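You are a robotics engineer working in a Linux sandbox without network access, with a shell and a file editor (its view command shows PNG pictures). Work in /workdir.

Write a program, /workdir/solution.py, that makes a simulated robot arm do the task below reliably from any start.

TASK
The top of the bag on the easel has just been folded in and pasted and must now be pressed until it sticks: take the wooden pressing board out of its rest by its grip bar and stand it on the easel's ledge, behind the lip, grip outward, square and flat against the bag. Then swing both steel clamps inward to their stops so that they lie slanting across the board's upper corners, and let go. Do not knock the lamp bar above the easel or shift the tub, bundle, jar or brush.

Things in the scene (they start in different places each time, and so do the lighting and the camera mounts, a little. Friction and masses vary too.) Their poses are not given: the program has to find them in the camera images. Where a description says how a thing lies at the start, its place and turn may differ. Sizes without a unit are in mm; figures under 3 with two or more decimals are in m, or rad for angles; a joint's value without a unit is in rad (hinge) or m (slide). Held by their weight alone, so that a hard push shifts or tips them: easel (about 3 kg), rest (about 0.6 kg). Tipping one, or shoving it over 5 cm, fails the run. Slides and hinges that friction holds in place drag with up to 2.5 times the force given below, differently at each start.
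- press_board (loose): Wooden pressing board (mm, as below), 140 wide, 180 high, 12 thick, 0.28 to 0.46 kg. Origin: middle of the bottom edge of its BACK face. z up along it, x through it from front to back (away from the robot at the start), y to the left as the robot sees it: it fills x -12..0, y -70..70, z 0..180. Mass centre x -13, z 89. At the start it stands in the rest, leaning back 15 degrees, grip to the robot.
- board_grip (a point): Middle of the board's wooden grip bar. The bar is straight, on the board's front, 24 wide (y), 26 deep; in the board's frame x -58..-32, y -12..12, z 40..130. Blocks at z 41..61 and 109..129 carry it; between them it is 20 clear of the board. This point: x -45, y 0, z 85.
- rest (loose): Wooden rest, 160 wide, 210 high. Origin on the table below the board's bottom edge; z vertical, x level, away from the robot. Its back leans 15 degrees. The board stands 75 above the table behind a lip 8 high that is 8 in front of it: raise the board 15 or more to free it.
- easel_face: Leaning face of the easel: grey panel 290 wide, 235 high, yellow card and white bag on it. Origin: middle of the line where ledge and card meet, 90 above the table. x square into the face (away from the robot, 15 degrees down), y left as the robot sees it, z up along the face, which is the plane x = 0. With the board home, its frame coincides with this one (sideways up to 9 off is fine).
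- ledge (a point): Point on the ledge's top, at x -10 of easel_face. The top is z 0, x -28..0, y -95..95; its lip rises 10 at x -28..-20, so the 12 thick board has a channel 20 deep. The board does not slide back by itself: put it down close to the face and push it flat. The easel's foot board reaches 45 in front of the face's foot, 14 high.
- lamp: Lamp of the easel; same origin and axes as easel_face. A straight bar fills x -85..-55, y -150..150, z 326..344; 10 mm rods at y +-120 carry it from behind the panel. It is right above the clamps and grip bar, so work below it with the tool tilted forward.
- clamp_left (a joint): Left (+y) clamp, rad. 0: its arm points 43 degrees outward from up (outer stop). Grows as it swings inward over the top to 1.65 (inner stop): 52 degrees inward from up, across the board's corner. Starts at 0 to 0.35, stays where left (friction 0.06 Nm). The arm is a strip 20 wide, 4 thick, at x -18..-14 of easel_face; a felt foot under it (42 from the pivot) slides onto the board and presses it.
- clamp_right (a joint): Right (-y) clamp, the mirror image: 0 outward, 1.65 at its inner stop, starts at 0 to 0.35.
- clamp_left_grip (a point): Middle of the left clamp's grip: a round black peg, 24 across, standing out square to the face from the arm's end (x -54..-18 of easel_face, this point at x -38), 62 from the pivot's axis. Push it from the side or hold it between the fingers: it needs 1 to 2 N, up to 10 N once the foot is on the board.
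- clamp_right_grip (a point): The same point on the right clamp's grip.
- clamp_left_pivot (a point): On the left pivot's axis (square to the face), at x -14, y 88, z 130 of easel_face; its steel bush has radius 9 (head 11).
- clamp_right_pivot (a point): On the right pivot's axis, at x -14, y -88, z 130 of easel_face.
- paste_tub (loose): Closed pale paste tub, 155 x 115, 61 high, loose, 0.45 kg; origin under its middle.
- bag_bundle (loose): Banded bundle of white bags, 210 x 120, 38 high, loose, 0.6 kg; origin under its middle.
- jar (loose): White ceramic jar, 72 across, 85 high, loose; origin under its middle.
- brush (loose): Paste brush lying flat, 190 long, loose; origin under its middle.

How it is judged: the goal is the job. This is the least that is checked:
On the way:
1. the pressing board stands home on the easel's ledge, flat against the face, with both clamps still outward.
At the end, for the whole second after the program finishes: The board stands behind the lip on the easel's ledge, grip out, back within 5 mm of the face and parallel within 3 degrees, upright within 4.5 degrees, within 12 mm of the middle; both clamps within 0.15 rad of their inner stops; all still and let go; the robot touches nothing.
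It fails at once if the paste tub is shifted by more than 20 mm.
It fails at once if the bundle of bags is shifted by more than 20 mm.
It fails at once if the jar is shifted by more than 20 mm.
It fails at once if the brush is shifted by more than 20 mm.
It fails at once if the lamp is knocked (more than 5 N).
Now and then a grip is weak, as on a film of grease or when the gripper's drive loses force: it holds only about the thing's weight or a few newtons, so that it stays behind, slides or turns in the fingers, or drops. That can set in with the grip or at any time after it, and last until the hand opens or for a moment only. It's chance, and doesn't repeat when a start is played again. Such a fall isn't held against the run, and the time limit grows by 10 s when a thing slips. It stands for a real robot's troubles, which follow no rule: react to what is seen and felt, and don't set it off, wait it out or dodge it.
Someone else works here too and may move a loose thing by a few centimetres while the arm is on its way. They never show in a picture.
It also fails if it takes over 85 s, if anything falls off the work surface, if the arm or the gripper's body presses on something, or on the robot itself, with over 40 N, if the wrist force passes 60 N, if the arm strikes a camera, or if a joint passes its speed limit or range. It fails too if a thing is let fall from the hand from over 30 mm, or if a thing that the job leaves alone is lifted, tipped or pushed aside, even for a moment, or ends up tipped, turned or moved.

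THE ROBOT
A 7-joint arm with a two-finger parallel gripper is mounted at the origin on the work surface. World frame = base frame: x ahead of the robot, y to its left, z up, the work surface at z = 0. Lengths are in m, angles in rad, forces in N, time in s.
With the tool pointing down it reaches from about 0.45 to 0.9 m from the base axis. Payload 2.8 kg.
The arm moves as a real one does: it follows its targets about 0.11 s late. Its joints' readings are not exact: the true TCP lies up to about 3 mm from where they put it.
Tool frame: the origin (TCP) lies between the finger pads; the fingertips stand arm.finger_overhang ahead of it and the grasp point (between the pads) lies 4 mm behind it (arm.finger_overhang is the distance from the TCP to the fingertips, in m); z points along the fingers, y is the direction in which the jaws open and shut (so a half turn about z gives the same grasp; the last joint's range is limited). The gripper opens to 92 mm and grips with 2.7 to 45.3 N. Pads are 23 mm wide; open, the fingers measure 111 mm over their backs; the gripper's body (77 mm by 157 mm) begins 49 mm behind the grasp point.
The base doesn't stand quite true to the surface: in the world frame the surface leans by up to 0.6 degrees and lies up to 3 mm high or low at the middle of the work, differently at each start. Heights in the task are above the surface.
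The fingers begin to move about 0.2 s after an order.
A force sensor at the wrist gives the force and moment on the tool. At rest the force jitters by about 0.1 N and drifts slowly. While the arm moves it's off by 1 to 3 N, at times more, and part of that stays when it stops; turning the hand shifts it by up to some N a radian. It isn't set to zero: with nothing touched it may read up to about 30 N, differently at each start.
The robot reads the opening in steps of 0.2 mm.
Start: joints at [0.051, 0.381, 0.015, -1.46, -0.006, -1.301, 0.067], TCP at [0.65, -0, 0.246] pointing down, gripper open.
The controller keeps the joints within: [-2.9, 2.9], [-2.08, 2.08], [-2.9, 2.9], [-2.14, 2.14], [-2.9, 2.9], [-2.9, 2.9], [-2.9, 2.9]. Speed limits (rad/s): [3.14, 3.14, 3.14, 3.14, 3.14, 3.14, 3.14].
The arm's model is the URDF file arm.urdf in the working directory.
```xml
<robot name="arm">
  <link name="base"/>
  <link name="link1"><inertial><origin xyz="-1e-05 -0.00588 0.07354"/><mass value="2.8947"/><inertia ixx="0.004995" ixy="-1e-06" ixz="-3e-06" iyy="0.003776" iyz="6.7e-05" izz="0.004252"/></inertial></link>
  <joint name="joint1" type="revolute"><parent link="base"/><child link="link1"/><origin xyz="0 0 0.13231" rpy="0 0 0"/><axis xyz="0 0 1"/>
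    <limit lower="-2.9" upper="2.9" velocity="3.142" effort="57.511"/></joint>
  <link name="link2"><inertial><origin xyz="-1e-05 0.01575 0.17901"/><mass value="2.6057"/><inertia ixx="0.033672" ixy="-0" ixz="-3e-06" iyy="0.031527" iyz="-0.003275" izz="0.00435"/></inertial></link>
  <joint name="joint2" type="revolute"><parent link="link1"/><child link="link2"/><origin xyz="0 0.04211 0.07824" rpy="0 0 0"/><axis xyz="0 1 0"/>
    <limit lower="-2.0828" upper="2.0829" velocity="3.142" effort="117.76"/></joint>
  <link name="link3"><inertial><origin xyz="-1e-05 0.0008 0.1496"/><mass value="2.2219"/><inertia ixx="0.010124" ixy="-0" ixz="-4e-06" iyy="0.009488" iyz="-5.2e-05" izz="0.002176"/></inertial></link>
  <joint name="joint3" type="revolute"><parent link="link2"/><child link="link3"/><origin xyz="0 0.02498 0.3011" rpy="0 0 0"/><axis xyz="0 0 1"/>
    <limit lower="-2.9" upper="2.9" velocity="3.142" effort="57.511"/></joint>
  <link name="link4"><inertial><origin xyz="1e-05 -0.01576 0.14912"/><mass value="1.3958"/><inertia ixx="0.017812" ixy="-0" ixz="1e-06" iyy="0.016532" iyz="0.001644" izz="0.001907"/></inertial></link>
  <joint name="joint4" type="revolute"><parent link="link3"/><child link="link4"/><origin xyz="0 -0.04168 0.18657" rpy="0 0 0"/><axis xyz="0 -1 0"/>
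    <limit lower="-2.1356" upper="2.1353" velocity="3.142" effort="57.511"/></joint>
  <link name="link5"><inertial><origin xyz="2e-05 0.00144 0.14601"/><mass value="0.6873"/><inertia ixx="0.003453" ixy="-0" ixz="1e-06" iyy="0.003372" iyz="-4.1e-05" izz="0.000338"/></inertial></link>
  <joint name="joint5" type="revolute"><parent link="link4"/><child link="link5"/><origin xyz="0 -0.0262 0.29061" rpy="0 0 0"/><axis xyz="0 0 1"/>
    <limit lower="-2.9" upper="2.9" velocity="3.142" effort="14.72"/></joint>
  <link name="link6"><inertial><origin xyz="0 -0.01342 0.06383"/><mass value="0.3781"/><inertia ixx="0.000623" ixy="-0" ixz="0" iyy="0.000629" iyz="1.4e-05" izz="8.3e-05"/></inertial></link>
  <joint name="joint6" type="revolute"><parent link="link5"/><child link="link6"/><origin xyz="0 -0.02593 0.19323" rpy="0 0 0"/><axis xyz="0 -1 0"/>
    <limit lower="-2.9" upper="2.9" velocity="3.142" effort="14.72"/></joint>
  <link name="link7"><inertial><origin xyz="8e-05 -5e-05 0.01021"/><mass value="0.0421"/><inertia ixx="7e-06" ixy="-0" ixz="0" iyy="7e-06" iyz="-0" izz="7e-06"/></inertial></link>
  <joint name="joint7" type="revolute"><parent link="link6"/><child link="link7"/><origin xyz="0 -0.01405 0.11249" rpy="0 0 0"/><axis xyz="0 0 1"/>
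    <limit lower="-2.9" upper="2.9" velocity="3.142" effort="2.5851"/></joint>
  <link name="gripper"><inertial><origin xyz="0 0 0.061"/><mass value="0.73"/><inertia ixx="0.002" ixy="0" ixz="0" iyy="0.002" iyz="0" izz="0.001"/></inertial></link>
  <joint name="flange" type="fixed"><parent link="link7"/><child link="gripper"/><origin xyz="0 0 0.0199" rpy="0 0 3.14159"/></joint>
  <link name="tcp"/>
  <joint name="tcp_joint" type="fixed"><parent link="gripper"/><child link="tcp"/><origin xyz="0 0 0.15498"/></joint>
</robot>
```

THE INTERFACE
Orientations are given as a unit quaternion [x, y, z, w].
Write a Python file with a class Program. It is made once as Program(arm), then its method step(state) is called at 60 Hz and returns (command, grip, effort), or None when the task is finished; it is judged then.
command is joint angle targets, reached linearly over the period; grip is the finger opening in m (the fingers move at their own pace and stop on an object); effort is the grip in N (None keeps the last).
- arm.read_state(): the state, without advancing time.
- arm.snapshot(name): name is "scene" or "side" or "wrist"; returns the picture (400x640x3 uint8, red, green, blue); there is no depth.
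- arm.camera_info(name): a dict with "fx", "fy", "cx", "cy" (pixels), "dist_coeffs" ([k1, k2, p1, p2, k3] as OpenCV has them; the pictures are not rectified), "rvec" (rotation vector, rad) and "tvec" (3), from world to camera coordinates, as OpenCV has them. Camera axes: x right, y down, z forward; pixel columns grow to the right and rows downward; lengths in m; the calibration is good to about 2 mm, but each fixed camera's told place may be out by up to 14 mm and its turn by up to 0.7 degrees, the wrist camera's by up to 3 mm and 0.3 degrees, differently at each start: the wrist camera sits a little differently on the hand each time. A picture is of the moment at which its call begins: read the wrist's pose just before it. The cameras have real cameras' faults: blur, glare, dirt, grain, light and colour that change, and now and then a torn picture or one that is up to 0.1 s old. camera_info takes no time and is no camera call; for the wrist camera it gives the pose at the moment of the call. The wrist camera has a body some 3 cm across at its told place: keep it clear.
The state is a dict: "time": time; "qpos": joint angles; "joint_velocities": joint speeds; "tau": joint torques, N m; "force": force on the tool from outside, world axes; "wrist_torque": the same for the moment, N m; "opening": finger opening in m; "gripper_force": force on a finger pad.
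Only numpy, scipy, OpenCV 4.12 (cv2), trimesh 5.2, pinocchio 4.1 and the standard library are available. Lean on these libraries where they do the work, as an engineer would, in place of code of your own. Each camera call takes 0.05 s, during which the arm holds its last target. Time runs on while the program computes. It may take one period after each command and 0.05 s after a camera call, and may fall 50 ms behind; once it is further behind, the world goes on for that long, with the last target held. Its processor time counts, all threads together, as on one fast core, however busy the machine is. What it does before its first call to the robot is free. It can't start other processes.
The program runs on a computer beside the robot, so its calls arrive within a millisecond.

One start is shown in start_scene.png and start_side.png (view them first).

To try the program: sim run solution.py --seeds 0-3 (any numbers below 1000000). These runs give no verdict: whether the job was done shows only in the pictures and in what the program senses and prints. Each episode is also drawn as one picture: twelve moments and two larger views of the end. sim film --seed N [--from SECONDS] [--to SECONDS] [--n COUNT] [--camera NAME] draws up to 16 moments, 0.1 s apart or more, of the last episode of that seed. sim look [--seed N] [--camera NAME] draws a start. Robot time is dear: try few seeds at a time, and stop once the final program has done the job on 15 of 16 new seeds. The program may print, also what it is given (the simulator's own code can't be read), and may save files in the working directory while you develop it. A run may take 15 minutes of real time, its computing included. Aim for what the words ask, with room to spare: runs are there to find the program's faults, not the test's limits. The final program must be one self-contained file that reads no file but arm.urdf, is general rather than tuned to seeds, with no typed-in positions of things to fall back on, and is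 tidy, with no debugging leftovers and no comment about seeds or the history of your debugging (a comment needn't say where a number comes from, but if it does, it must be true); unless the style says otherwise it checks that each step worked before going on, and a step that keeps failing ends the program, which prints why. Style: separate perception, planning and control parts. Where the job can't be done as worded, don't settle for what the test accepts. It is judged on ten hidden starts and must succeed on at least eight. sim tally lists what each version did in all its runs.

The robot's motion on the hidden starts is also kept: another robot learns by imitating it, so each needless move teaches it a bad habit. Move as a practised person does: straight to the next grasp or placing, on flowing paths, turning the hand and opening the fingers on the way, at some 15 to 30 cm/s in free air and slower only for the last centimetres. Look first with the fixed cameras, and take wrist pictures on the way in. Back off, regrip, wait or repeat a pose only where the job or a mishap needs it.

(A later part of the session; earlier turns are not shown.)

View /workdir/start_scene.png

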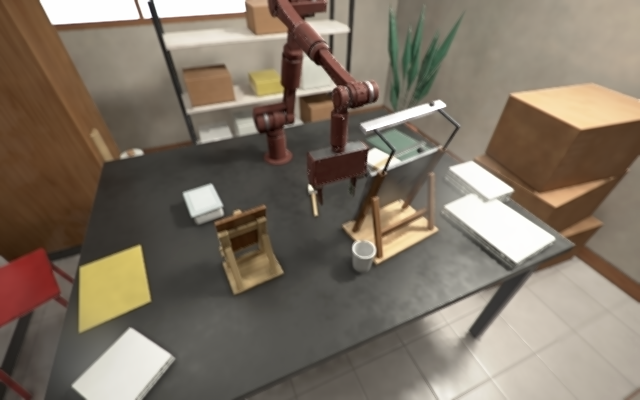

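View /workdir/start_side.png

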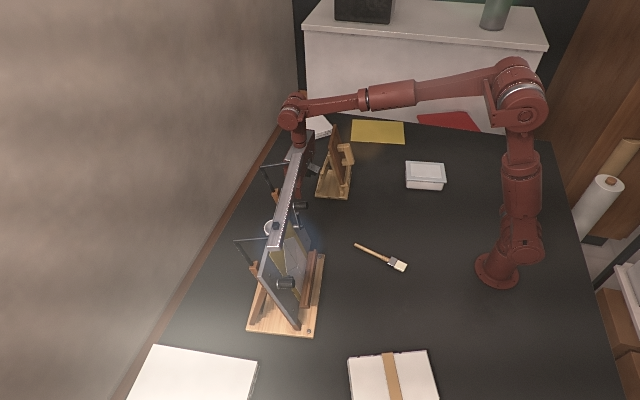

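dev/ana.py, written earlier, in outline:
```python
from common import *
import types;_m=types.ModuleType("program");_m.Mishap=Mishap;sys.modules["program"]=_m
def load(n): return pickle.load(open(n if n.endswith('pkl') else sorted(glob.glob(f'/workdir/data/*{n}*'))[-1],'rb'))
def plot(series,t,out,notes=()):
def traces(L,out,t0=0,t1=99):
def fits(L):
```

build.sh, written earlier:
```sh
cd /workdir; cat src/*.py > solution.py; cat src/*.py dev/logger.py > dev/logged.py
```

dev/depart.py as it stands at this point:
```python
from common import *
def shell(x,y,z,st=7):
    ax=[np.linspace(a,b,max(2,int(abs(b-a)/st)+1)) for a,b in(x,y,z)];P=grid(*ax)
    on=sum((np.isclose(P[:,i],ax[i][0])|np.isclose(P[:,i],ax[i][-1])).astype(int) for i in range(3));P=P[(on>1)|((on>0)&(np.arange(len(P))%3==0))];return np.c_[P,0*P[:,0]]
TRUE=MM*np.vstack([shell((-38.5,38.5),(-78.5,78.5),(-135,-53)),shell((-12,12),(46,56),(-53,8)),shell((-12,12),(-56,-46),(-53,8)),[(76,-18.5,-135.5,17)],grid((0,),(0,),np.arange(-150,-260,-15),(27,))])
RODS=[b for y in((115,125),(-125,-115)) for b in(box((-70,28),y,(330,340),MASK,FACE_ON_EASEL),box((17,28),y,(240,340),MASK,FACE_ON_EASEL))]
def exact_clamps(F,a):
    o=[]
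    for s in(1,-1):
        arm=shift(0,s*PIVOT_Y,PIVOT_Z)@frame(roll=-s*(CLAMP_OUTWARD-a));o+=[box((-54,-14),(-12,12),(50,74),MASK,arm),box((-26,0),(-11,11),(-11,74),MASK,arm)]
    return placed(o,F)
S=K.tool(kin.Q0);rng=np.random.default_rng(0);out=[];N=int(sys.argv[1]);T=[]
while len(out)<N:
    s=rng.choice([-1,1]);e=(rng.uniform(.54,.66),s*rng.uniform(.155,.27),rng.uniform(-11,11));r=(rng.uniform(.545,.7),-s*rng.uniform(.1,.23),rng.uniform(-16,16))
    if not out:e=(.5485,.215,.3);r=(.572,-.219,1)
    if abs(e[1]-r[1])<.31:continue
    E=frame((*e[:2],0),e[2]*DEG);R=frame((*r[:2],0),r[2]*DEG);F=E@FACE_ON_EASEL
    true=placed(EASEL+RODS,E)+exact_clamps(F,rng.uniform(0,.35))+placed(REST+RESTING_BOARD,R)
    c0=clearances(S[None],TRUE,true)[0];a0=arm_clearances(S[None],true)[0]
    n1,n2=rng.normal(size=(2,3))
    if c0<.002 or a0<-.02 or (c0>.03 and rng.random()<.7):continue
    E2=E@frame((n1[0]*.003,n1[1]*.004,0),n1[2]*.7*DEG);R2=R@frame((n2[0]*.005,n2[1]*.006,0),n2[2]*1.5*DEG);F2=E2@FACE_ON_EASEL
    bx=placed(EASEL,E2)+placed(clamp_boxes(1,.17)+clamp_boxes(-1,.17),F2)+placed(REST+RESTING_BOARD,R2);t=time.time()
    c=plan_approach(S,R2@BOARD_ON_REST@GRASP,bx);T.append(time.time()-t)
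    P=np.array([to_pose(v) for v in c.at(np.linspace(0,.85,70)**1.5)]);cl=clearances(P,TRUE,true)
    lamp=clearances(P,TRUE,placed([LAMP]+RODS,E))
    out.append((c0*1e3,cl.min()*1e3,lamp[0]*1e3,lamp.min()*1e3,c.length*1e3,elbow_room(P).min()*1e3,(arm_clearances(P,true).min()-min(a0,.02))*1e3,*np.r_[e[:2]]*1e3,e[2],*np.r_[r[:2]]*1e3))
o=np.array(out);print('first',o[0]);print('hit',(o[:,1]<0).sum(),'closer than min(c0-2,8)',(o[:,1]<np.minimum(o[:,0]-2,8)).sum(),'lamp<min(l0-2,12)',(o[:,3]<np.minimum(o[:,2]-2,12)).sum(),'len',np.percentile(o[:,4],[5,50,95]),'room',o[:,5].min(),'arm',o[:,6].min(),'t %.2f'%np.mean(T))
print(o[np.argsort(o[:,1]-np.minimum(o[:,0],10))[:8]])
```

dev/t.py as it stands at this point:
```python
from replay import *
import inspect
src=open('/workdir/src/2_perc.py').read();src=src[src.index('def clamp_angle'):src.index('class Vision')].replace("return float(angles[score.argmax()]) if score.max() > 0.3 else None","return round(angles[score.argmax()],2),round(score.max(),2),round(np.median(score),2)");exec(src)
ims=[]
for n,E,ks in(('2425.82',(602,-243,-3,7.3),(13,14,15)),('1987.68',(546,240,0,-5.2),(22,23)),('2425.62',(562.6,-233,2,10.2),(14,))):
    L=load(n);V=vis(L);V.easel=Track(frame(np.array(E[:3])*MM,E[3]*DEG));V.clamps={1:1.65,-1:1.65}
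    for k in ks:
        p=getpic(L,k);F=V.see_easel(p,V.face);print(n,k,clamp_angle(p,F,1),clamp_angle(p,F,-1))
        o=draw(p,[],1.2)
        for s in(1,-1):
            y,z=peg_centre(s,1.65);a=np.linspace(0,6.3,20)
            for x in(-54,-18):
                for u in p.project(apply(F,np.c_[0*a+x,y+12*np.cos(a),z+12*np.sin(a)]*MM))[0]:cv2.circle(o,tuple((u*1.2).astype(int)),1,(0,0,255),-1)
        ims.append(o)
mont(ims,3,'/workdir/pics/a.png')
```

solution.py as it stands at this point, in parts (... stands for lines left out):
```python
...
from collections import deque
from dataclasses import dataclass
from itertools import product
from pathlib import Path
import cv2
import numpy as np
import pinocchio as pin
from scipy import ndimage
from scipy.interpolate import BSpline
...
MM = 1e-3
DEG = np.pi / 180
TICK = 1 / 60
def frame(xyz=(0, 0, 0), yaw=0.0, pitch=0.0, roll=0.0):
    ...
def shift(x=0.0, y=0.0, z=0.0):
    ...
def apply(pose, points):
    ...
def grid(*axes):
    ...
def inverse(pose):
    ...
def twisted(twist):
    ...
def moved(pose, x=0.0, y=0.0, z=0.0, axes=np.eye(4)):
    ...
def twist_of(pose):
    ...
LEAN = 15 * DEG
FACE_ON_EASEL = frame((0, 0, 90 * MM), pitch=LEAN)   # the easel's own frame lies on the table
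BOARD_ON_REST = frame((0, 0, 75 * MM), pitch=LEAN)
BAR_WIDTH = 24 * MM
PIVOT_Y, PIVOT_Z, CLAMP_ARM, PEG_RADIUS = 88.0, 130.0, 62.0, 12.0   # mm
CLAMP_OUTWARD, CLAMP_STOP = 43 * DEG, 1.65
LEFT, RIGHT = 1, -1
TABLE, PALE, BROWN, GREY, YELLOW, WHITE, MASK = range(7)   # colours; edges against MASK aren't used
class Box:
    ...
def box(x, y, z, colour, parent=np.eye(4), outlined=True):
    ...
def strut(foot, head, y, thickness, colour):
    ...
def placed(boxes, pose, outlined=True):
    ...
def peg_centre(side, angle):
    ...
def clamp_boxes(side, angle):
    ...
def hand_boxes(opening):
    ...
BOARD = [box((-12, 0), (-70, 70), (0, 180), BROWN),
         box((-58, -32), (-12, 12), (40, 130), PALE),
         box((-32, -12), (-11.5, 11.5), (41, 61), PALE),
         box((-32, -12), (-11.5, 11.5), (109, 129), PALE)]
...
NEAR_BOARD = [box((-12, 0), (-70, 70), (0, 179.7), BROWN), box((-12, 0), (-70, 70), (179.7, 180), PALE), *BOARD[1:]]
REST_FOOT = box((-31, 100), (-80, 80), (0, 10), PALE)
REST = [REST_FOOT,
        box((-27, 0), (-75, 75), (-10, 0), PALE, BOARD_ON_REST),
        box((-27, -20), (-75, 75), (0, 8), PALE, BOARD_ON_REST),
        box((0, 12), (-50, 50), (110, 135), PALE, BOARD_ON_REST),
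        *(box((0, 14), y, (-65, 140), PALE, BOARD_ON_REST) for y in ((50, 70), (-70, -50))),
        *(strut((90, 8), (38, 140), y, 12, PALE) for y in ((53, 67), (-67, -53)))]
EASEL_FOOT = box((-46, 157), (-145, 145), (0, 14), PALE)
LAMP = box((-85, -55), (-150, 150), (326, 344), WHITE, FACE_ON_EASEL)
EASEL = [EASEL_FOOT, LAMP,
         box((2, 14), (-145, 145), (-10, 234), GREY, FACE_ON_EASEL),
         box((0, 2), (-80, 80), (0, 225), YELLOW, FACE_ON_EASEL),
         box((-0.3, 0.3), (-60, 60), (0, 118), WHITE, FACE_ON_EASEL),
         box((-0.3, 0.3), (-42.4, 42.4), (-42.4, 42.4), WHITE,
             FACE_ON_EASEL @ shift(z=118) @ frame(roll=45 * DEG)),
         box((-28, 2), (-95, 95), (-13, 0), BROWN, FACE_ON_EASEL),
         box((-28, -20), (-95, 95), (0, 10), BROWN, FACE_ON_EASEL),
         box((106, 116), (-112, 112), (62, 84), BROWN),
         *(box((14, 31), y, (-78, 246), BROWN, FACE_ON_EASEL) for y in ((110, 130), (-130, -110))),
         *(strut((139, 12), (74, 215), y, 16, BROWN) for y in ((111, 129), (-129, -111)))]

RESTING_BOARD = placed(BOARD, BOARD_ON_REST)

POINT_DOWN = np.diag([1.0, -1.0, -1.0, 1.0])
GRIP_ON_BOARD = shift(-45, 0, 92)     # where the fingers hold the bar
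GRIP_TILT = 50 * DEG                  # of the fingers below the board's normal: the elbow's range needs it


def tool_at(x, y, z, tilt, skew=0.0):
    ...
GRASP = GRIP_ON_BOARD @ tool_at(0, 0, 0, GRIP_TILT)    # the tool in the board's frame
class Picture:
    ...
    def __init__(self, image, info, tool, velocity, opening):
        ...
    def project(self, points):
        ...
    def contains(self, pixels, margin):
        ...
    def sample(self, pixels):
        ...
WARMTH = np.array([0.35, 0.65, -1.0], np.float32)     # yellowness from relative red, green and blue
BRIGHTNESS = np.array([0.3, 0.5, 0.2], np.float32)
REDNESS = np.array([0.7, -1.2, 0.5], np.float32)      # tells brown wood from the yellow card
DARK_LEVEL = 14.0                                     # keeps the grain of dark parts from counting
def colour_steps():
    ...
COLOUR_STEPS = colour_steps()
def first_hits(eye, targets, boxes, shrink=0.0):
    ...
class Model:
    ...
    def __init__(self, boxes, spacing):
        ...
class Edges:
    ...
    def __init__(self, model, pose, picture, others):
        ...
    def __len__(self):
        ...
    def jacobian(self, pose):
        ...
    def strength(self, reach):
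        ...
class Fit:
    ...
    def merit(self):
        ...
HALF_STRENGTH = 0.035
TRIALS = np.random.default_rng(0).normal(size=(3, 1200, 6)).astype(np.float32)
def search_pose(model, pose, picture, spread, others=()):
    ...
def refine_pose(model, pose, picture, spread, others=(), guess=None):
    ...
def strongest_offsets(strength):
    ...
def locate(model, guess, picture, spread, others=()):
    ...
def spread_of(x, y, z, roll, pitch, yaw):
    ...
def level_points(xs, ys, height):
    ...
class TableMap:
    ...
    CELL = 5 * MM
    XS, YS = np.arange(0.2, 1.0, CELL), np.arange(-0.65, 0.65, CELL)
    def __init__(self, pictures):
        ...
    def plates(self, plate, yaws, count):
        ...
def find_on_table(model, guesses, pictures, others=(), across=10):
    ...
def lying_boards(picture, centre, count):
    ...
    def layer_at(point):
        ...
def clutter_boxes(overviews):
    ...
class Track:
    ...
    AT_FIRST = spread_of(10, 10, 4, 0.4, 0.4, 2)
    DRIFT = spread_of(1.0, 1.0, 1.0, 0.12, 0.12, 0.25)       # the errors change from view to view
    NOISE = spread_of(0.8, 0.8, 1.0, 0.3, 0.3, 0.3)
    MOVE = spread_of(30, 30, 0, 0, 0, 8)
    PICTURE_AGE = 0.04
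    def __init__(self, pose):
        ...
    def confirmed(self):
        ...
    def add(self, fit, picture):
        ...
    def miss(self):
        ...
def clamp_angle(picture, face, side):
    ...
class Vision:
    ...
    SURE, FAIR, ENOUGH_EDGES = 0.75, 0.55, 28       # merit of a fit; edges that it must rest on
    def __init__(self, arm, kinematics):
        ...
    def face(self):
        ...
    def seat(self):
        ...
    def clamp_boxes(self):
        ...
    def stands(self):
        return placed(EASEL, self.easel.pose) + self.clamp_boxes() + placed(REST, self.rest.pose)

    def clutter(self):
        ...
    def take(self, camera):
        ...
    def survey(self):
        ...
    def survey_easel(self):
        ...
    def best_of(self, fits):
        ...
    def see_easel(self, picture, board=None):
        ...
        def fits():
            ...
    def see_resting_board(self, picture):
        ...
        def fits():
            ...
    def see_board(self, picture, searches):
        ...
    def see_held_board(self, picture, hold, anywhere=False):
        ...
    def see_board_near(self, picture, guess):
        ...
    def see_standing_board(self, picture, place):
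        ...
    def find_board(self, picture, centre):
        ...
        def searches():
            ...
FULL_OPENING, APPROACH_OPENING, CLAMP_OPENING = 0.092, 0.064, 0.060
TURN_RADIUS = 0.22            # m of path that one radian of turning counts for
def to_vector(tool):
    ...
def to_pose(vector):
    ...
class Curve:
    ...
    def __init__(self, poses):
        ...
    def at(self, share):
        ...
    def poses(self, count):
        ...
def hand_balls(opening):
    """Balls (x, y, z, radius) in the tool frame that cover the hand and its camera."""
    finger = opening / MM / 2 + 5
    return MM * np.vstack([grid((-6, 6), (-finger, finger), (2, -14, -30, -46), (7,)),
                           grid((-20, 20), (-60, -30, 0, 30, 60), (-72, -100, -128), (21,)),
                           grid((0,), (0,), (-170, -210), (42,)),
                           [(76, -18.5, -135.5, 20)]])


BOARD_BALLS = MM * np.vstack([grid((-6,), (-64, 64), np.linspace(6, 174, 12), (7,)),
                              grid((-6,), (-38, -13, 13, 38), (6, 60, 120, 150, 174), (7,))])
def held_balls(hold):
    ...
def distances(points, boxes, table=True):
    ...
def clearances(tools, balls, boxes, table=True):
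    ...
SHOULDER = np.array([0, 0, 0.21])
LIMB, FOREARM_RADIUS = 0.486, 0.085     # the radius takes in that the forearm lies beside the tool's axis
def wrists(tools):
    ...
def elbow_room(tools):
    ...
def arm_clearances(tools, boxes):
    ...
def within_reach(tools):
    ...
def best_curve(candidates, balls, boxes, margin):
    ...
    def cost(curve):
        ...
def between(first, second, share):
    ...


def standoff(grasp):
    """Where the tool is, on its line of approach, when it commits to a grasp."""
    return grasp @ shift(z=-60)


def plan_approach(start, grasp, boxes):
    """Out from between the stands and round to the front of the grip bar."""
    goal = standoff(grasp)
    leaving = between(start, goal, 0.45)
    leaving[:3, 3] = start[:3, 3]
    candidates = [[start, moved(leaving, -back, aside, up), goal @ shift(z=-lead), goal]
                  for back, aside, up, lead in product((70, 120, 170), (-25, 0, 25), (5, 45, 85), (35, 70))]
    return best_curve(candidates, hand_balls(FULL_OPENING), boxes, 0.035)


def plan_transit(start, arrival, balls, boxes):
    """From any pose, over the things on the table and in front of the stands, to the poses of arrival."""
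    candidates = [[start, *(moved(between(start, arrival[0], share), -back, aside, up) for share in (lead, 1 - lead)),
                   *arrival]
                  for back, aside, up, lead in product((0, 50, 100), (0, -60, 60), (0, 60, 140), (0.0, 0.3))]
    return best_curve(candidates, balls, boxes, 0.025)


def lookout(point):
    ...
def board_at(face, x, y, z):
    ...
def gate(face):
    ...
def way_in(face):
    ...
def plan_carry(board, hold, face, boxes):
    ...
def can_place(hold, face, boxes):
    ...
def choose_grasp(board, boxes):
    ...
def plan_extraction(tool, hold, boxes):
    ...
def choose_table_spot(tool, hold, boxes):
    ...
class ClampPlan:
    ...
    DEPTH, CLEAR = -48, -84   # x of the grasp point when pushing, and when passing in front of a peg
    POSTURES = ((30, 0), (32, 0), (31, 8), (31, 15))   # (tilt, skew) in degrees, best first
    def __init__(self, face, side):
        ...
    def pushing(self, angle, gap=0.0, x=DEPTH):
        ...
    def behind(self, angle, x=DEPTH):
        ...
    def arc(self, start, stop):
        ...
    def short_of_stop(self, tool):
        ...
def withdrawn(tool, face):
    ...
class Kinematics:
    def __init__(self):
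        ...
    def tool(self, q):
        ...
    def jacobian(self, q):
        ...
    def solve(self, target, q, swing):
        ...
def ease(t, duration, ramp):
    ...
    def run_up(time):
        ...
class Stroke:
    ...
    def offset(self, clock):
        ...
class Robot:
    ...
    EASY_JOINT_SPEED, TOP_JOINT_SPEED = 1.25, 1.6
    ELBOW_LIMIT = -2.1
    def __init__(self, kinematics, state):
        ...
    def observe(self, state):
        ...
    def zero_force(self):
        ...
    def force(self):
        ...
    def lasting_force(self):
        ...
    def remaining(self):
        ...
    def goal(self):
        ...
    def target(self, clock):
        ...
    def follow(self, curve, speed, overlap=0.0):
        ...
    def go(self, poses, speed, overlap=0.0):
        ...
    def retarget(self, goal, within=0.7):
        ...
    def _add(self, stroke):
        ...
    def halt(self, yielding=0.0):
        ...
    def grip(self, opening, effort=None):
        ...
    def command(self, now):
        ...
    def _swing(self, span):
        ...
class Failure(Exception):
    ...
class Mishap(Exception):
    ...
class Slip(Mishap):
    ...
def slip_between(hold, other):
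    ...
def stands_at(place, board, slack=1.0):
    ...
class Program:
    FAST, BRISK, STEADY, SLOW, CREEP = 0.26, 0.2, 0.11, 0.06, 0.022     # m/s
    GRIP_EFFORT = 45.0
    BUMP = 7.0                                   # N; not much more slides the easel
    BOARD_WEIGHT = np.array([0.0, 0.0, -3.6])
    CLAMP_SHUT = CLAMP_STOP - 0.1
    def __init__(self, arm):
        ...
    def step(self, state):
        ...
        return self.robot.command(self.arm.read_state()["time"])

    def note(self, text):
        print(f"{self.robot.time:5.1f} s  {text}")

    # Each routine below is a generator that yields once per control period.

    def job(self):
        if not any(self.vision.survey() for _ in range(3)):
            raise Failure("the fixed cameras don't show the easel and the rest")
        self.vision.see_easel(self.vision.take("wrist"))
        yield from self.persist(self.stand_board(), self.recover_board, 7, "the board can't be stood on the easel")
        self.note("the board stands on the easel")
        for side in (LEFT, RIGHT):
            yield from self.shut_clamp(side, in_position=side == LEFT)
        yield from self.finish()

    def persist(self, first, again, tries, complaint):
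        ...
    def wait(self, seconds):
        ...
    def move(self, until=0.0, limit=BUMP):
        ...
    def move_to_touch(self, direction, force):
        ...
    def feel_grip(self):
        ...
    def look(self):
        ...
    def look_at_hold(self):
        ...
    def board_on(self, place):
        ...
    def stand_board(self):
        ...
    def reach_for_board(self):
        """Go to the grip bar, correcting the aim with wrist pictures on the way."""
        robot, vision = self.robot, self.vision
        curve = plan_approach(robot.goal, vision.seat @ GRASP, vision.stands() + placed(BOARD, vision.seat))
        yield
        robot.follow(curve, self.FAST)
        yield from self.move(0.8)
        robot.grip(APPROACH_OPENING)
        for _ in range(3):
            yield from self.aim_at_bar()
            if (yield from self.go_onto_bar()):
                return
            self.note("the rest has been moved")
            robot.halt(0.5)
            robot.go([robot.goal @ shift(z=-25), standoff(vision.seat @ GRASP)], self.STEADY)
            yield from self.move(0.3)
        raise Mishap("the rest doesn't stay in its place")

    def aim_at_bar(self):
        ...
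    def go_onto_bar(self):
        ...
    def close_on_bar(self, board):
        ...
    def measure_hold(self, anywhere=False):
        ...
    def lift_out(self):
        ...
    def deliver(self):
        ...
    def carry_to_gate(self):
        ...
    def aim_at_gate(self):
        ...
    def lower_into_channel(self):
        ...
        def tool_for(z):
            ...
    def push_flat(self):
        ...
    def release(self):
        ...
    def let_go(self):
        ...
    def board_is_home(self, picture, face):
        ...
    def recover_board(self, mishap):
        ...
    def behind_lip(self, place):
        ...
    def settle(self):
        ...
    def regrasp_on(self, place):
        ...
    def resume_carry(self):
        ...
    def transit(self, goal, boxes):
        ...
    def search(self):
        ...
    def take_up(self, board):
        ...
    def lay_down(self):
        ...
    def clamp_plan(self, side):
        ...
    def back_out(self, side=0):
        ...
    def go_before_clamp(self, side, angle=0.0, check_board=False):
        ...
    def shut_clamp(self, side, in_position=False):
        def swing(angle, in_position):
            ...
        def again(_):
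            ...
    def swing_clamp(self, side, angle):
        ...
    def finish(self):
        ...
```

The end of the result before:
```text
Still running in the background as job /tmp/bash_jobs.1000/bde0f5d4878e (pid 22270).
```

```bash
J=/tmp/bash_jobs.1000/bde0f5d4878e; cat $J/stdout $J/stderr; cat $J/rc; ps aux | grep depart | head -3
```

```text
agent    22293  0.0  0.0   4320  2656 ?        S    11:21   0:00 grep depart
cat: /tmp/bash_jobs.1000/bde0f5d4878e/rc: No such file or directory
```

```bash
kill -- -$(cat /tmp/bash_jobs.1000/bde0f5d4878e/pid); cd /workdir/dev && sed -i 's/    if c0<.002 or a0<-.02 or (c0>.03 and rng.random()<.7):continue/    if out and (c0<.002 or a0<-.02 or (c0>.03 and rng.random()<.7)):continue/' depart.py && timeout 300 python3 depart.py 200
```

```text
first [  -3.9   -5.7   12.4   12.4  317.4   87.1   23.5  548.5  215.     0.3  572.  -219. ]
hit 5 closer than min(c0-2,8) 8 lamp<min(l0-2,12) 0 len [183.3 257.7 311.2] room 36.092133400377094 arm 0.0 t 0.08
[[  10.6    0.9   45.7   33.   252.9   75.3   39.2  556.8  245.    11.   586.4 -123.8]
 [   5.7   -2.3    8.6    8.1  263.5   89.8   32.4  549.3 -226.8    8.7  601.8  145.1]
 [   5.3   -2.6   34.3   33.5  273.5   40.1   18.3  602.8  236.8    0.4  570.4 -110.6]
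 [   7.3   -0.5   50.2   32.2  245.5   59.2   43.9  546.7  251.2    5.4  569.1 -105.2]
 [   2.4   -4.7    7.8    7.8  259.4  112.2   28.5  550.6  221.    -6.   615.4 -169. ]
 [  17.     5.4   42.3   25.4  247.5   66.    28.   616.4  245.7    2.3  574.7 -115.3]
 [   5.4    1.7   15.    15.   241.4  125.9   34.6  554.2  232.2   -8.4  666.  -167.8]
 [   4.1    2.     6.7    6.7  222.4  110.7   34.   545.  -226.6    9.9  641.4  130.5]]
```

```bash
cd /workdir && cp solution.py dev/v17.py && python3 - <<'E'
p='src/1_geom.py';s=open(p).read()
s=s.replace('''RESTING_BOARD = placed''','''LAMP_RODS = [box(x, y, z, MASK, FACE_ON_EASEL, False) for y in ((115, 125), (-125, -115))
             for x, z in (((-55, 28), (330, 340)), ((17, 28), (246, 330)))]

RESTING_BOARD = placed''',1)
open(p,'w').write(s)
p='src/2_perc.py';s=open(p).read()
s=s.replace("return placed(EASEL, self.easel.pose) + self.clamp_boxes()","return placed(EASEL + LAMP_RODS, self.easel.pose) + self.clamp_boxes()")
open(p,'w').write(s)
p='src/3_plan.py';s=open(p).read()
s=s.replace('''                           grid((0,), (0,), (-170''','''                           grid((-32, 32), (-72, 72), np.linspace(-60, -130, 6), (9,)),
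                           grid((0,), (0,), (-170''')
old=s[s.index("def plan_approach"):s.index("def plan_transit")]
new='''def plan_sidestep(start, boxes):
    """The short first move that best frees a hand that starts close to a stand; none if it has room."""
    balls = hand_balls(FULL_OPENING)
    if clearances(start[None], balls, boxes)[0] > 25 * MM:
        return np.zeros(3)
    directions = grid((-1, -0.4, 0, 0.4), (-1, -0.5, 0, 0.5, 1), (0, 0.5, 1))
    directions = directions[directions.any(1)]
    directions /= np.linalg.norm(directions, axis=1, keepdims=True)
    tools = np.array([moved(start, *(far * way)) for way in directions for far in (6, 13, 21, 30)])
    gaps = np.minimum(clearances(tools, balls, boxes), arm_clearances(tools, boxes) + 0.02)
    risk = np.exp(-gaps / (8 * MM)).reshape(len(directions), -1).sum(1)
    return 30 * directions[risk.argmin()]


def plan_approach(start, grasp, boxes):
    """Out from between the stands and round to the front of the grip bar."""
    goal, sidestep = standoff(grasp), plan_sidestep(start, boxes)
    freeing = [moved(start, *(share * sidestep)) for share in ((0.6, 1.0) if sidestep.any() else ())]
    leaving = between(start, goal, 0.45)
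    leaving[:3, 3] = start[:3, 3] + sidestep * MM
    candidates = [[start, *freeing, moved(leaving, -back, aside, up), goal @ shift(z=-lead), goal]
                  for back, aside, up, lead in product((70, 120, 170), (-25, 0, 25), (5, 45, 85), (35, 70))]
    return best_curve(candidates, hand_balls(FULL_OPENING), boxes, 0.035)


'''
s=s.replace(old,new)
open(p,'w').write(s)
E
sh dev/build.sh; cd dev; sed -i 's/bx=placed(EASEL,E2)/bx=placed(EASEL+LAMP_RODS,E2)/' depart.py; timeout 400 python3 depart.py 400
```

```text
first [  -3.9   -5.4   12.4   12.4  342.    93.2   23.5  548.5  215.     0.3  572.  -219. ]
hit 2 closer than min(c0-2,8) 6 lamp<min(l0-2,12) 0 len [197.7 265.5 313.7] room 50.61422889471123 arm 0.0 t 0.08
[[   7.5    0.4   29.5   13.6  287.3   76.4    1.   648.  -206.5   -2.1  592.5  130.1]
 [   9.6    4.7   44.1   36.   261.4   68.5   17.7  635.9 -253.2    3.   581.1  120.2]
 [  10.7    5.5   35.2   23.2  295.    83.5    4.1  638.4 -212.    -4.3  586.5  140. ]
 [  10.2    5.5   33.5   30.7  223.8   86.2   28.8  549.   228.5    5.3  615.  -129.6]
 [   8.5    4.6   32.    25.3  289.6  110.9   22.8  547.5 -219.2  -10.6  611.4  154. ]
 [   2.6   -1.1   14.6   14.6  295.6   67.2    0.   642.1 -191.8   -2.6  605.1  132.2]
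 [  -3.9   -5.4   12.4   12.4  342.    93.2   23.5  548.5  215.     0.3  572.  -219. ]
 [  16.4    9.1   36.8   36.8  218.9   94.    44.5  557.   250.1   -5.9  614.3 -136.4]]
```

```bash
cd /workdir/dev; cat > dep2.py <<'E'
exec(open('depart.py').read().split('S=K.tool')[0]);S=K.tool(kin.Q0)
for e,r in (((.5485,.215,.3),(.572,-.219,1)),((.648,-.2065,-2.1),(.5925,.130,0)),((.642,-.1918,-2.6),(.605,.132,0)),((.549,.2285,5.3),(.615,-.1296,0))):
    E=frame((*e[:2],0),e[2]*DEG);R=frame((*r[:2],0),r[2]*DEG);F=E@FACE_ON_EASEL
    bx=placed(EASEL+LAMP_RODS,E)+placed(clamp_boxes(1,.17)+clamp_boxes(-1,.17),F)+placed(REST+RESTING_BOARD,R)
    c=plan_approach(S,R@BOARD_ON_REST@GRASP,bx);P=np.array([to_pose(v) for v in c.at(np.arange(0,.11,.008)/c.length)]);print(e,plan_sidestep(S,bx))
    print(' dxyz',((P[:,:3,3]-S[:3,3])*1e3).round().T.astype(int).tolist())
    for n,b in (('panel',placed(EASEL[2:3],E)),('posts',placed(EASEL[9:],E)),('rods',placed(LAMP_RODS,E)),('lamp',placed([LAMP],E)),('clamp',exact_clamps(F,.1)),('rest',placed(REST+RESTING_BOARD,R))):print(' ',n,(clearances(P,TRUE,b)*1e3).astype(int))
E
timeout 100 python3 dep2.py
```

```text
(0.5485, 0.215, 0.3) [  0. -30.   0.]
 dxyz [[0, 0, -1, -3, -8, -13, -18, -24, -30, -35, -40, -46, -51, -56], [0, -8, -16, -23, -28, -32, -35, -38, -42, -45, -49, -54, -59, -64], [0, 0, 0, 2, 5, 8, 12, 15, 18, 21, 24, 26, 28, 30]]
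  panel [-3  0  8 15 20 24 27 30 33 38 42 47 52 58]
  posts [ 7 15 23 30 35 39 42 45 48 52 56 61 66 71]
  rods [12 20 28 35 40 44 47 50 53 57 61 66 70 75]
  lamp [48 48 48 46 42 38 36 35 36 37 40 43 47 51]
  clamp [27 31 36 40 44 47 50 53 55 58 61 65 68 73]
  rest [84 77 71 67 64 60 56 53 50 47 43 40 36 33]
(0.648, -0.2065, -2.1) [18.7 23.4  0. ]
 dxyz [[0, 5, 9, 11, 8, 4, 0, -5, -9, -14, -19, -25, -30, -35], [0, 6, 13, 19, 23, 26, 28, 31, 33, 36, 38, 41, 44, 48], [0, 0, 1, 5, 10, 16, 22, 27, 32, 37, 42, 46, 49, 53]]
  panel [21 17 13 14 20 27 33 40 48 56 64 72 80 88]
  posts [ 33  29  28  31  38  44  51  58  65  72  79  87  95 103]
  rods [39 39 39 39 38 37 37 38 41 45 51 58 64 71]
  lamp [29 35 36 32 26 21 16 14 13 14 16 20 26 33]
  clamp [ 7 11 15 22 29 34 36 38 40 43 46 50 55 60]
  rest [ 4  4  8  9  6  5  9 13 17 22 27 32 36 40]
(0.642, -0.1918, -2.6) [-14.8  18.5  18.5]
 dxyz [[0, -4, -9, -15, -23, -31, -38, -46, -54, -61, -69, -77, -84, -92], [0, 5, 9, 12, 13, 13, 13, 12, 11, 11, 10, 10, 10, 10], [0, 5, 9, 13, 15, 16, 17, 18, 18, 19, 19, 20, 20, 21]]
  panel [ 16  21  27  35  43  51  60  68  76  84  92 100 108 117]
  posts [ 28  33  39  47  55  63  72  80  88  96 104 112 120 129]
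  rods [37 34 31 29 30 35 41 48 55 63 72 80 89 96]
  lamp [14 19 25 25 25 26 27 29 33 39 46 53 58 61]
  clamp [-3  0  2  5  8 13 20 25 29 34 41 48 55 62]
  rest [ 6  1 -2  1  1  9 16 24 31 39 46 54 61 69]
(0.549, 0.2285, 5.3) [-10.1  12.6  25.3]
 dxyz [[0, -3, -6, -11, -17, -24, -30, -37, -43, -48, -53, -58, -62, -66], [0, 3, 6, 8, 8, 6, 4, 2, -2, -6, -10, -15, -21, -26], [0, 7, 13, 19, 22, 24, 25, 26, 27, 27, 27, 27, 26, 26]]
  panel [11  8  5  5  8 10 12 15 18 22 26 31 37 43]
  posts [27 24 21 19 20 21 24 27 30 34 40 46 53 60]
  rods [33 30 27 25 25 26 28 30 33 37 41 45 50 56]
  lamp [41 34 27 19 16 14 13 13 13 14 17 21 25 31]
  clamp [34 36 37 33 30 30 31 33 35 39 43 47 50 53]
  rest [ 3  6  9 12 15 18 23 28 33 38 43 47 51 54]
```

```bash
cd /workdir && python3 - <<'E'
p='src/3_plan.py';s=open(p).read()
s=s.replace("    balls = hand_balls(FULL_OPENING)\n","    balls = hand_balls(APPROACH_OPENING)\n").replace("best_curve(candidates, hand_balls(FULL_OPENING), boxes, 0.035)","best_curve(candidates, hand_balls(APPROACH_OPENING), boxes, 0.035)")
s=s.replace('''"""The short first move that best frees a hand that starts close to a stand; none if it has room."""''','''"""The short first move, in mm, that best frees a hand that starts close to a stand; zero if it has room."""''')
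open(p,'w').write(s)
p='src/5_task.py';s=open(p).read()
s=s.replace('''    def job(self):
''','''    def job(self):
        self.robot.grip(APPROACH_OPENING)
        yield
''')
s=s.replace('''        yield from self.move(0.8)
        robot.grip(APPROACH_OPENING)
''','''        yield from self.move(0.8)
''')
open(p,'w').write(s)
p='dev/depart.py';s=open(p).read()
s=s.replace("RODS=[","NARROW=TRUE.copy();m=(NARROW[:,2]>-.0531)&(abs(NARROW[:,0])<.0121)&(abs(NARROW[:,1])>.0459)&(abs(NARROW[:,1])<.0561);NARROW[m,1]-=.014*np.sign(NARROW[m,1])\nRODS=[",1).replace("cl=clearances(P,TRUE,true)","cl=clearances(P,NARROW,true)")
open(p,'w').write(s)
E
sh dev/build.sh; awk 'length>120{print FNR": "length}' solution.py; cd dev; timeout 500 python3 depart.py 500; timeout 200 python3 offline.py | grep -v "cl \|set\|grasp"
```

```text
first [  -3.9   -5.4   12.4   12.4  342.    93.2   23.5  548.5  215.     0.3  572.  -219. ]
hit 1 closer than min(c0-2,8) 2 lamp<min(l0-2,12) 0 len [197.5 263.3 310.6] room 50.38046317614631 arm 0.0 t 0.08
[[   3.8    0.3   43.    39.1  226.7  107.1   26.8  658.1  242.2    4.3  649.8 -107.5]
 [  10.2    8.    33.    33.   208.   109.8   34.7  594.3 -247.5    6.   650.5  103.5]
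 [  -3.9   -5.4   12.4   12.4  342.    93.2   23.5  548.5  215.     0.3  572.  -219. ]
 [   2.4    1.6   42.8   39.2  247.3  110.4   15.6  657.3 -217.8   -9.9  647.4  112.5]
 [   9.9    9.2   47.1   40.   207.8  100.1   40.6  583.8 -255.1   -3.2  643.7  100.8]
 [   6.4    6.    47.9   34.9  246.9  105.    32.8  657.5 -260.1    3.8  646.6  115. ]
 [   9.4    9.2   51.7   35.9  281.6   73.7   37.9  636.8 -260.8   -5.2  573.4  105.4]
 [   9.4    9.4   31.1   31.1  221.1  130.3   17.4  604.7 -228.7   -4.1  680.2  143.9]]
(563, -233, 10, 621, 221, 1)
  app78    1.5s q4 -1.90 q3 0.01 qd 0.91 err 0.0 room 98 clear [ 1. 10. 29. 42. 33. 33. 35. 36.] zmax 254
  carry23  2.7s q4 -2.09 q3 -0.08 qd 1.09 err 0.0 room 7 clear [-1. 30. 86. 20. 17. 39. 26. 19.] zmax 300
(545, -235, 11, 570, 225, 15)
  app77    1.6s q4 -2.01 q3 0.01 qd 0.87 err 0.0 room 50 clear [ 9. 19. 34. 39. 35. 32. 33. 36.] zmax 254
  carry22  2.7s q4 -2.10 q3 -0.36 qd 1.10 err 0.0 room -9 clear [-1. 28. 86. 25. 19. 40. 27. 19.] zmax 300
(583, 255, 10, 604, -216, 9)
  app71    1.6s q4 -1.86 q3 0.01 qd 1.04 err 0.0 room 96 clear [40. 41. 31. 28. 40. 40. 38. 36.] zmax 262
  carry22  2.4s q4 -2.10 q3 0.01 qd 0.93 err 0.0 room 12 clear [-1. 20. 35. 37. 31. 29. 25. 19.] zmax 239
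(554, 244, -8, 570, -161, 1)
  app72    1.6s q4 -2.01 q3 0.01 qd 0.76 err 0.0 room 39 clear [13. 23. 26. 34. 41. 44. 38. 36.] zmax 299
  carry21  2.5s q4 -2.12 q3 -0.30 qd 1.27 err 0.0 room -2 clear [-1. 24. 63. 26. 27. 42. 26. 19.] zmax 300
(601, -225, 1, 600, 131, -10)
  app72    1.5s q4 -1.99 q3 0.01 qd 1.21 err 0.0 room 64 clear [-2.  6. 18. 36. 58. 53. 38. 36.] zmax 298
  carry20  2.1s q4 -2.09 q3 -0.19 qd 1.21 err 0.0 room 3 clear [-1. 17. 33. 21. 25. 27. 25. 19.] zmax 239
(552, -232, 9, 608, 228, 2)
  app72    1.6s q4 -1.92 q3 0.01 qd 0.90 err 0.0 room 90 clear [ 8. 15. 32. 41. 34. 33. 34. 36.] zmax 254
  carry21  2.7s q4 -2.09 q3 -0.21 qd 1.11 err 0.0 room -0 clear [-1. 30. 86. 22. 18. 39. 27. 19.] zmax 300
(589, -265, 0, 624, 104, 11)
  app74    1.3s q4 -1.96 q3 0.01 qd 0.98 err 0.0 room 66 clear [ 4. 10. 36. 45. 49. 44. 38. 36.] zmax 262
  carry20  2.2s q4 -2.10 q3 -0.21 qd 0.92 err 0.0 room -6 clear [-1. 21. 43. 27. 37. 41. 26. 19.] zmax 244
(552, 243, 7, 632, -179, 2)
  app68    1.4s q4 -1.87 q3 0.01 qd 0.85 err 0.0 room 96 clear [26. 30. 44. 48. 45. 44. 38. 36.] zmax 262
  carry22  2.4s q4 -2.12 q3 -0.30 qd 1.13 err 0.0 room -3 clear [-1. 26. 67. 33. 33. 43. 27. 19.] zmax 272
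(654, -162, -8, 548, 151, 16)
  app78    1.6s q4 -2.10 q3 0.01 qd 0.78 err 0.0 room 11 clear [-10.  -1.  30.  43.  56.  45.  38.  36.] zmax 276
  carry22  2.0s q4 -2.11 q3 -0.10 qd 0.89 err 0.0 room 3 clear [-1. 15. 26. 22. 32. 44. 26. 19.] zmax 250
(642, -194, -9, 694, 158, -8)
  app77    1.4s q4 -1.78 q3 0.01 qd 0.90 err 0.0 room 146 clear [-5. -1. 28. 59. 55. 43. 38. 36.] zmax 262
  carry22  2.0s q4 -2.00 q3 0.01 qd 0.85 err 0.0 room 51 clear [-1. 18. 31. 20. 25. 28. 25. 19.] zmax 239
(654, 162, 8, 548, -151, -16)
  app78    1.7s q4 -2.10 q3 0.01 qd 0.81 err 0.0 room 11 clear [-10.   0.  23.  60.  59.  46.  39.  36.] zmax 254
  carry22  2.0s q4 -2.10 q3 -0.09 qd 0.82 err 0.0 room 3 clear [-1. 15. 26. 22. 32. 44. 26. 19.] zmax 250
(545, 240, -10, 690, -160, 10)
  app77    1.4s q4 -1.73 q3 0.01 qd 1.00 err 0.0 room 147 clear [15. 23. 39. 50. 45. 41. 38. 36.] zmax 254
  carry22  3.1s q4 -2.12 q3 -0.49 qd 1.27 err 0.0 room -6 clear [-1. 39. 62. 16. 17. 52. 31. 19.] zmax 306
```

```bash
cd /workdir && sim run dev/logged.py --seeds 207 && sim tally | tail -2 && cd dev && timeout 100 python3 - <<'E'
from ana import *
import os
L=load(max(glob.glob('/workdir/data/run*'),key=os.path.getmtime));f0=L['ticks'][0][0]['force']
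print('max force before grasp',max(np.linalg.norm(st['force']-f0) for st,c in L['ticks'] if st['time']<2.3))
for k,n,g,p,s,c,sg in L['fits']:
    if L['pics'][k][0]=='wrist' and L['pics'][k][1]['time']<5.4 and n in('near_easel','standing_board'):print(k,'%.2f'%L['pics'][k][1]['time'],n,show(p),'%.2f %d'%(s,c))
traces(L,'/workdir/pics/a.png',0,4)
E
```

View /workdir/pics/a.png

```text
seed 207: ran (19.98 s, 0.43 s of it while the program computed)
  peaks (forces smoothed over 0.04 s; joint_speed as a share of its limit): {'wrist_N': 10.9, 'joint_speed': 0.43}; upsets: ['easel was moved 16 mm at 5.3 s']
  printed:
           lower_into_channel False [33.1 26.3  9.  -0.3 -0.   0.9]
      6.4 s  the easel has been moved
           push_flat True [ 2.3  2.5 -3.3  0.1 -1.7  0.1]
           board_is_home True [ 1.3  2.3 -0.8  0.1 -0.3  0.7]
     11.2 s  the board stands on the easel
          angle 1 1.58
     13.9 s  the left clamp is at its stop
          angle -1 1.56
     17.8 s  the right clamp is at its stop
           board_is_home True [ 0.8  2.4 -1.2  0.  -0.2  0.1]
          angle 1 1.66
          angle -1 1.62
     18.6 s  done
    /workdir/data/run_1799234725.16.pkl
seed 207 drawn, picture: /workdir/pics/film_59_207.png
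1 run
version 19, dev/logged.py: 1 runs, on seeds 207; peak wrist force 11 N, highest fall 0 mm, largest shift of a thing to be left alone 0 mm
The program as it stands hasn't run.
max force before grasp 8.108916977490845
2 0.44 near_easel [548.2 217.3   2.3  -0.    0.1  -0.3] 0.66 225
2 0.44 near_easel [548.3 216.2   3.3  -0.2   0.2  -0.2] 0.64 224
2 0.44 near_easel [548.4 216.5   4.   -0.2   0.   -0.3] 0.67 223
2 0.44 near_easel [548.3 216.9   2.7  -0.1   0.1  -0.3] 0.66 225
3 1.57 standing_board [ 569.3 -241.4   -0.5    0.    -0.6    1.6] 0.78 78
3 1.57 standing_board [ 569.2 -241.9   -1.2    0.    -0.5    1.5] 0.79 79
4 1.97 standing_board [ 573.1 -225.3    3.1   -0.1    0.3    2.4] 0.94 115
5 2.18 standing_board [ 573.1 -225.6    2.    -0.1    0.4    2.2] 0.97 139
6 2.40 standing_board [ 573.3 -225.8    1.8   -0.2    0.4    2.1] 0.89 158
9 4.35 near_easel [544.6 214.4   8.4  -0.2   0.6   0. ] 0.79 172
10 5.00 near_easel [546.  214.8   7.8  -0.4   0.7  -0.5] 0.91 150
```

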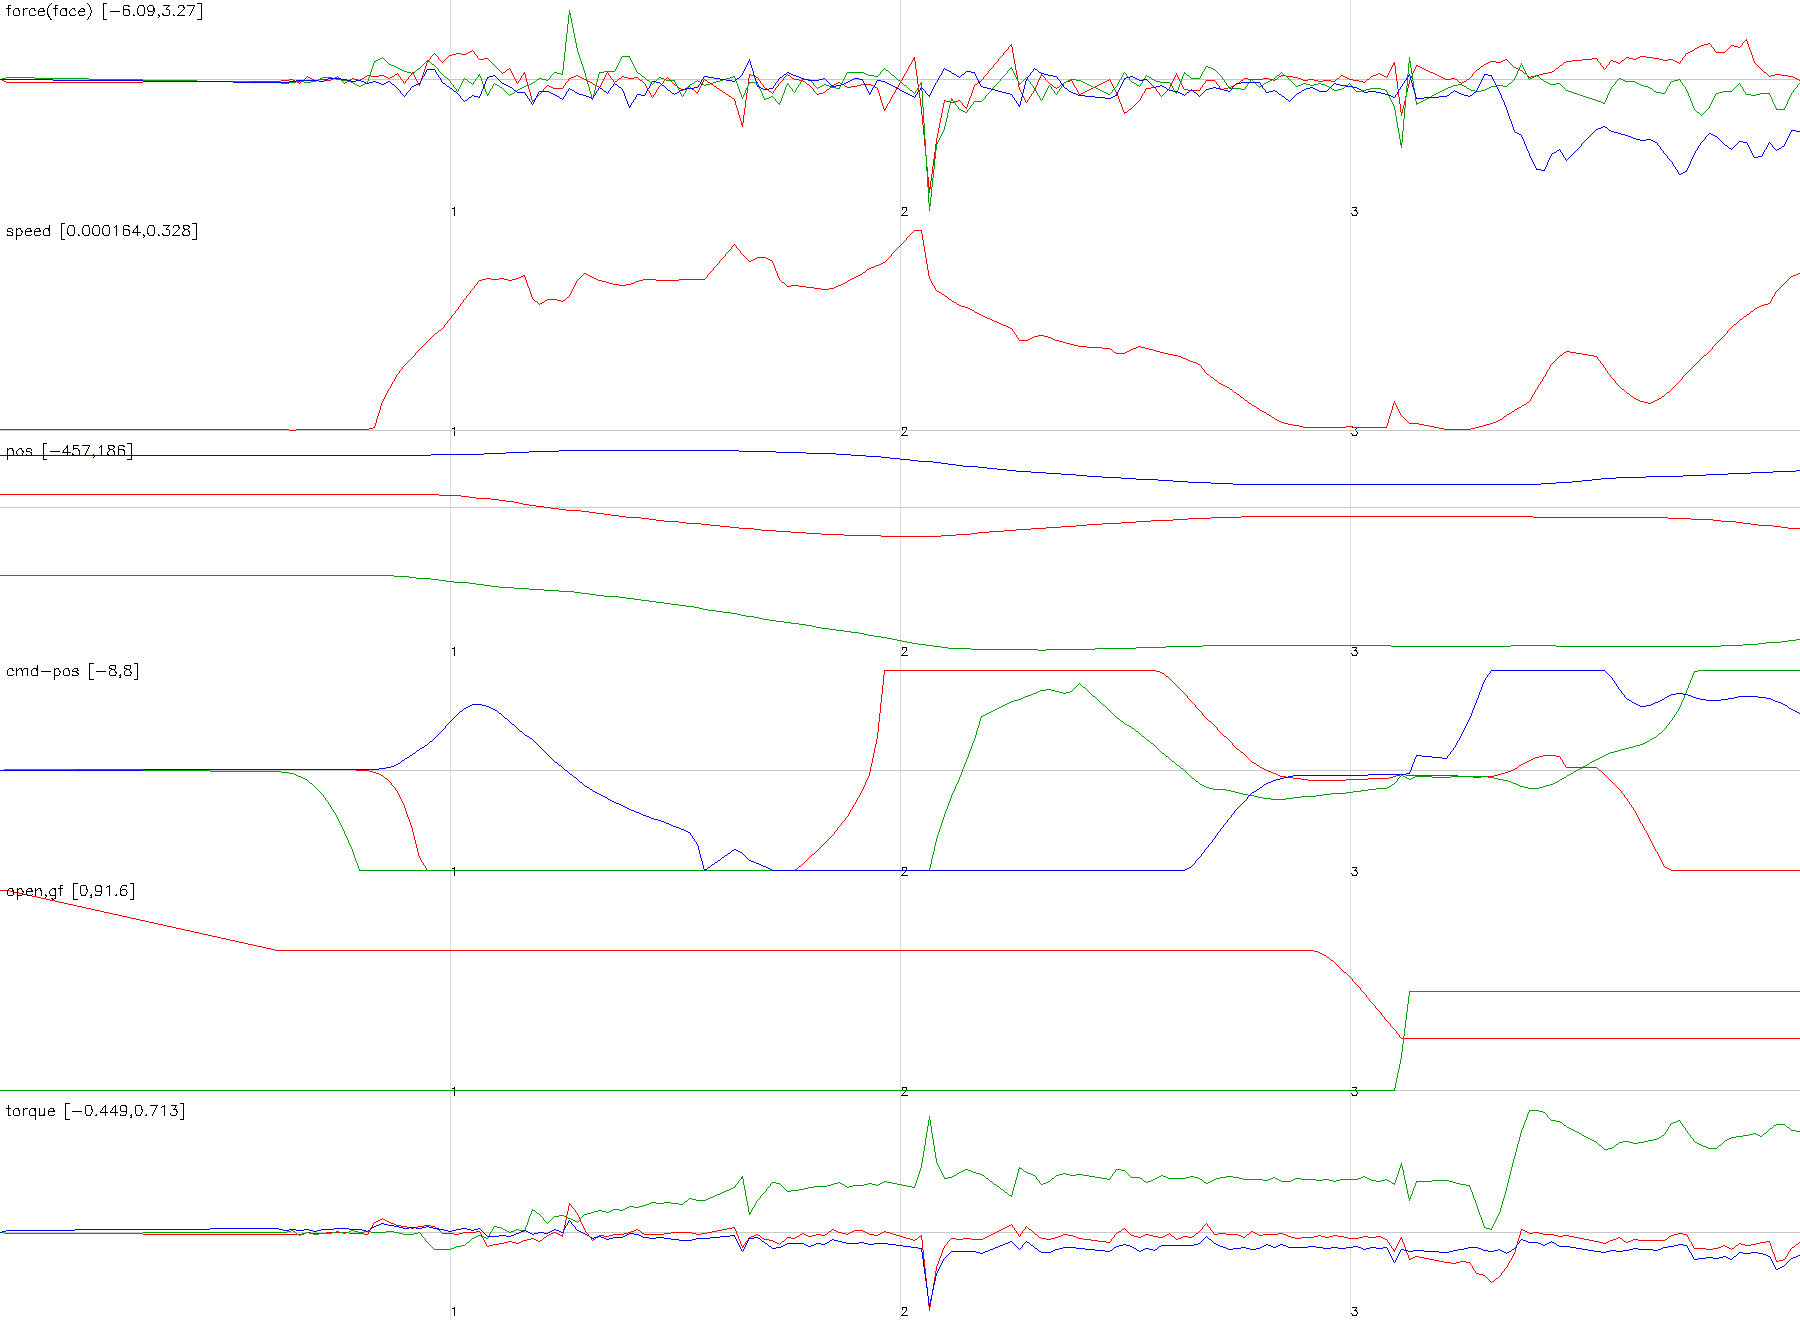

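```bash
cd /workdir/dev && timeout 100 python3 - <<'E'
from ana import *
L=load('34725.16');F=L['face'];print(show(F@inverse(FACE_ON_EASEL)))
for k,n,g,p,s,c,sg in L['fits']:
    st=L['pics'][k][1]
    if 4.9<st['time']<8.5 and n=='near_easel':print(k,'%.2f'%st['time'],show(p),'%.2f %d merit %.2f'%(s,c,s*c/(c+6)),(inverse(F)@K.tool(st['qpos'])@inverse(GRASP))[:3,3]*1e3)
E
```

```text
[563.7 218.6   4.7  -0.2   0.7  -0.2]
10 5.00 [546.  214.8   7.8  -0.4   0.7  -0.5] 0.91 150 merit 0.87 [ -94.9 -174.3   59.7]
11 5.72 [555.6 216.5  12.2  -0.2   0.7  -0.1] 0.56 38 merit 0.49 [-77.7  -6.3  28.5]
11 5.72 [533.4 193.8   7.2  -0.2   0.4   1.5] 0.66 91 merit 0.62 [-77.7  -6.3  28.5]
11 5.72 [564.2 219.5   9.9  -0.1   0.4   1.6] 0.63 36 merit 0.54 [-77.7  -6.3  28.5]
11 5.72 [562.6 219.5   8.6   0.2   0.9   2. ] 0.64 36 merit 0.55 [-77.7  -6.3  28.5]
12 6.05 [541.5 194.7   2.6  -0.4   0.6   1. ] 0.62 83 merit 0.58 [-66.3 -14.3  22.4]
12 6.05 [546.5 179.9   6.8  -0.1   0.5   3.9] 0.52 68 merit 0.48 [-66.3 -14.3  22.4]
12 6.05 [542.2 194.1   4.6  -0.1   0.6   1.5] 0.50 81 merit 0.47 [-66.3 -14.3  22.4]
12 6.05 [542.2 197.2   2.8  -0.    0.4   0.4] 0.48 69 merit 0.44 [-66.3 -14.3  22.4]
13 6.37 [543.8 195.2   2.2  -0.3   0.6   0.5] 0.49 95 merit 0.47 [-60.5 -29.3  17. ]
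13 6.37 [539.8 203.2   2.4  -0.2   0.8  -3.1] 0.57 103 merit 0.54 [-60.5 -29.3  17. ]
13 6.37 [574.  221.7   4.   -0.7   0.5   2. ] 0.69 55 merit 0.62 [-60.5 -29.3  17. ]
13 6.37 [550.6 184.7   3.7  -0.4   0.7   6.2] 0.47 67 merit 0.43 [-60.5 -29.3  17. ]
15 6.97 [569.2 218.6   2.5  -0.1   0.5   1.7] 0.54 51 merit 0.48 [-63.8 -29.2  28.1]
15 6.97 [565.2 218.7   5.6  -0.    0.7   0.2] 0.70 54 merit 0.63 [-63.8 -29.2  28.1]
15 6.97 [572.8 222.1   2.9  -0.4   0.7   1.7] 0.66 55 merit 0.60 [-63.8 -29.2  28.1]
15 6.97 [565.8 218.5   6.1  -0.1   0.5   0.2] 0.65 55 merit 0.59 [-63.8 -29.2  28.1]
16 7.53 [563.6 218.8   6.3  -0.    1.1  -0.1] 0.87 103 merit 0.82 [-41.5   1.1  25.8]
17 7.60 [562.9 218.5   5.1   0.1   1.4   0.4] 0.66 106 merit 0.62 [-40.6   1.5  25.7]
17 7.60 [562.8 219.    6.3   0.    1.4   0.1] 0.79 108 merit 0.75 [-40.6   1.5  25.7]
18 7.92 [565.5 218.5   6.3  -0.1   0.9  -0.4] 0.87 105 merit 0.82 [-37.1  -0.5  27.1]
19 8.18 [566.2 218.9   6.1  -0.1   1.1  -0.1] 0.80 82 merit 0.74 [-20.9  -1.2  25.8]
19 8.18 [566.3 218.9   5.7  -0.1   1.   -0.1] 0.90 78 merit 0.84 [-20.9  -1.2  25.8]
```

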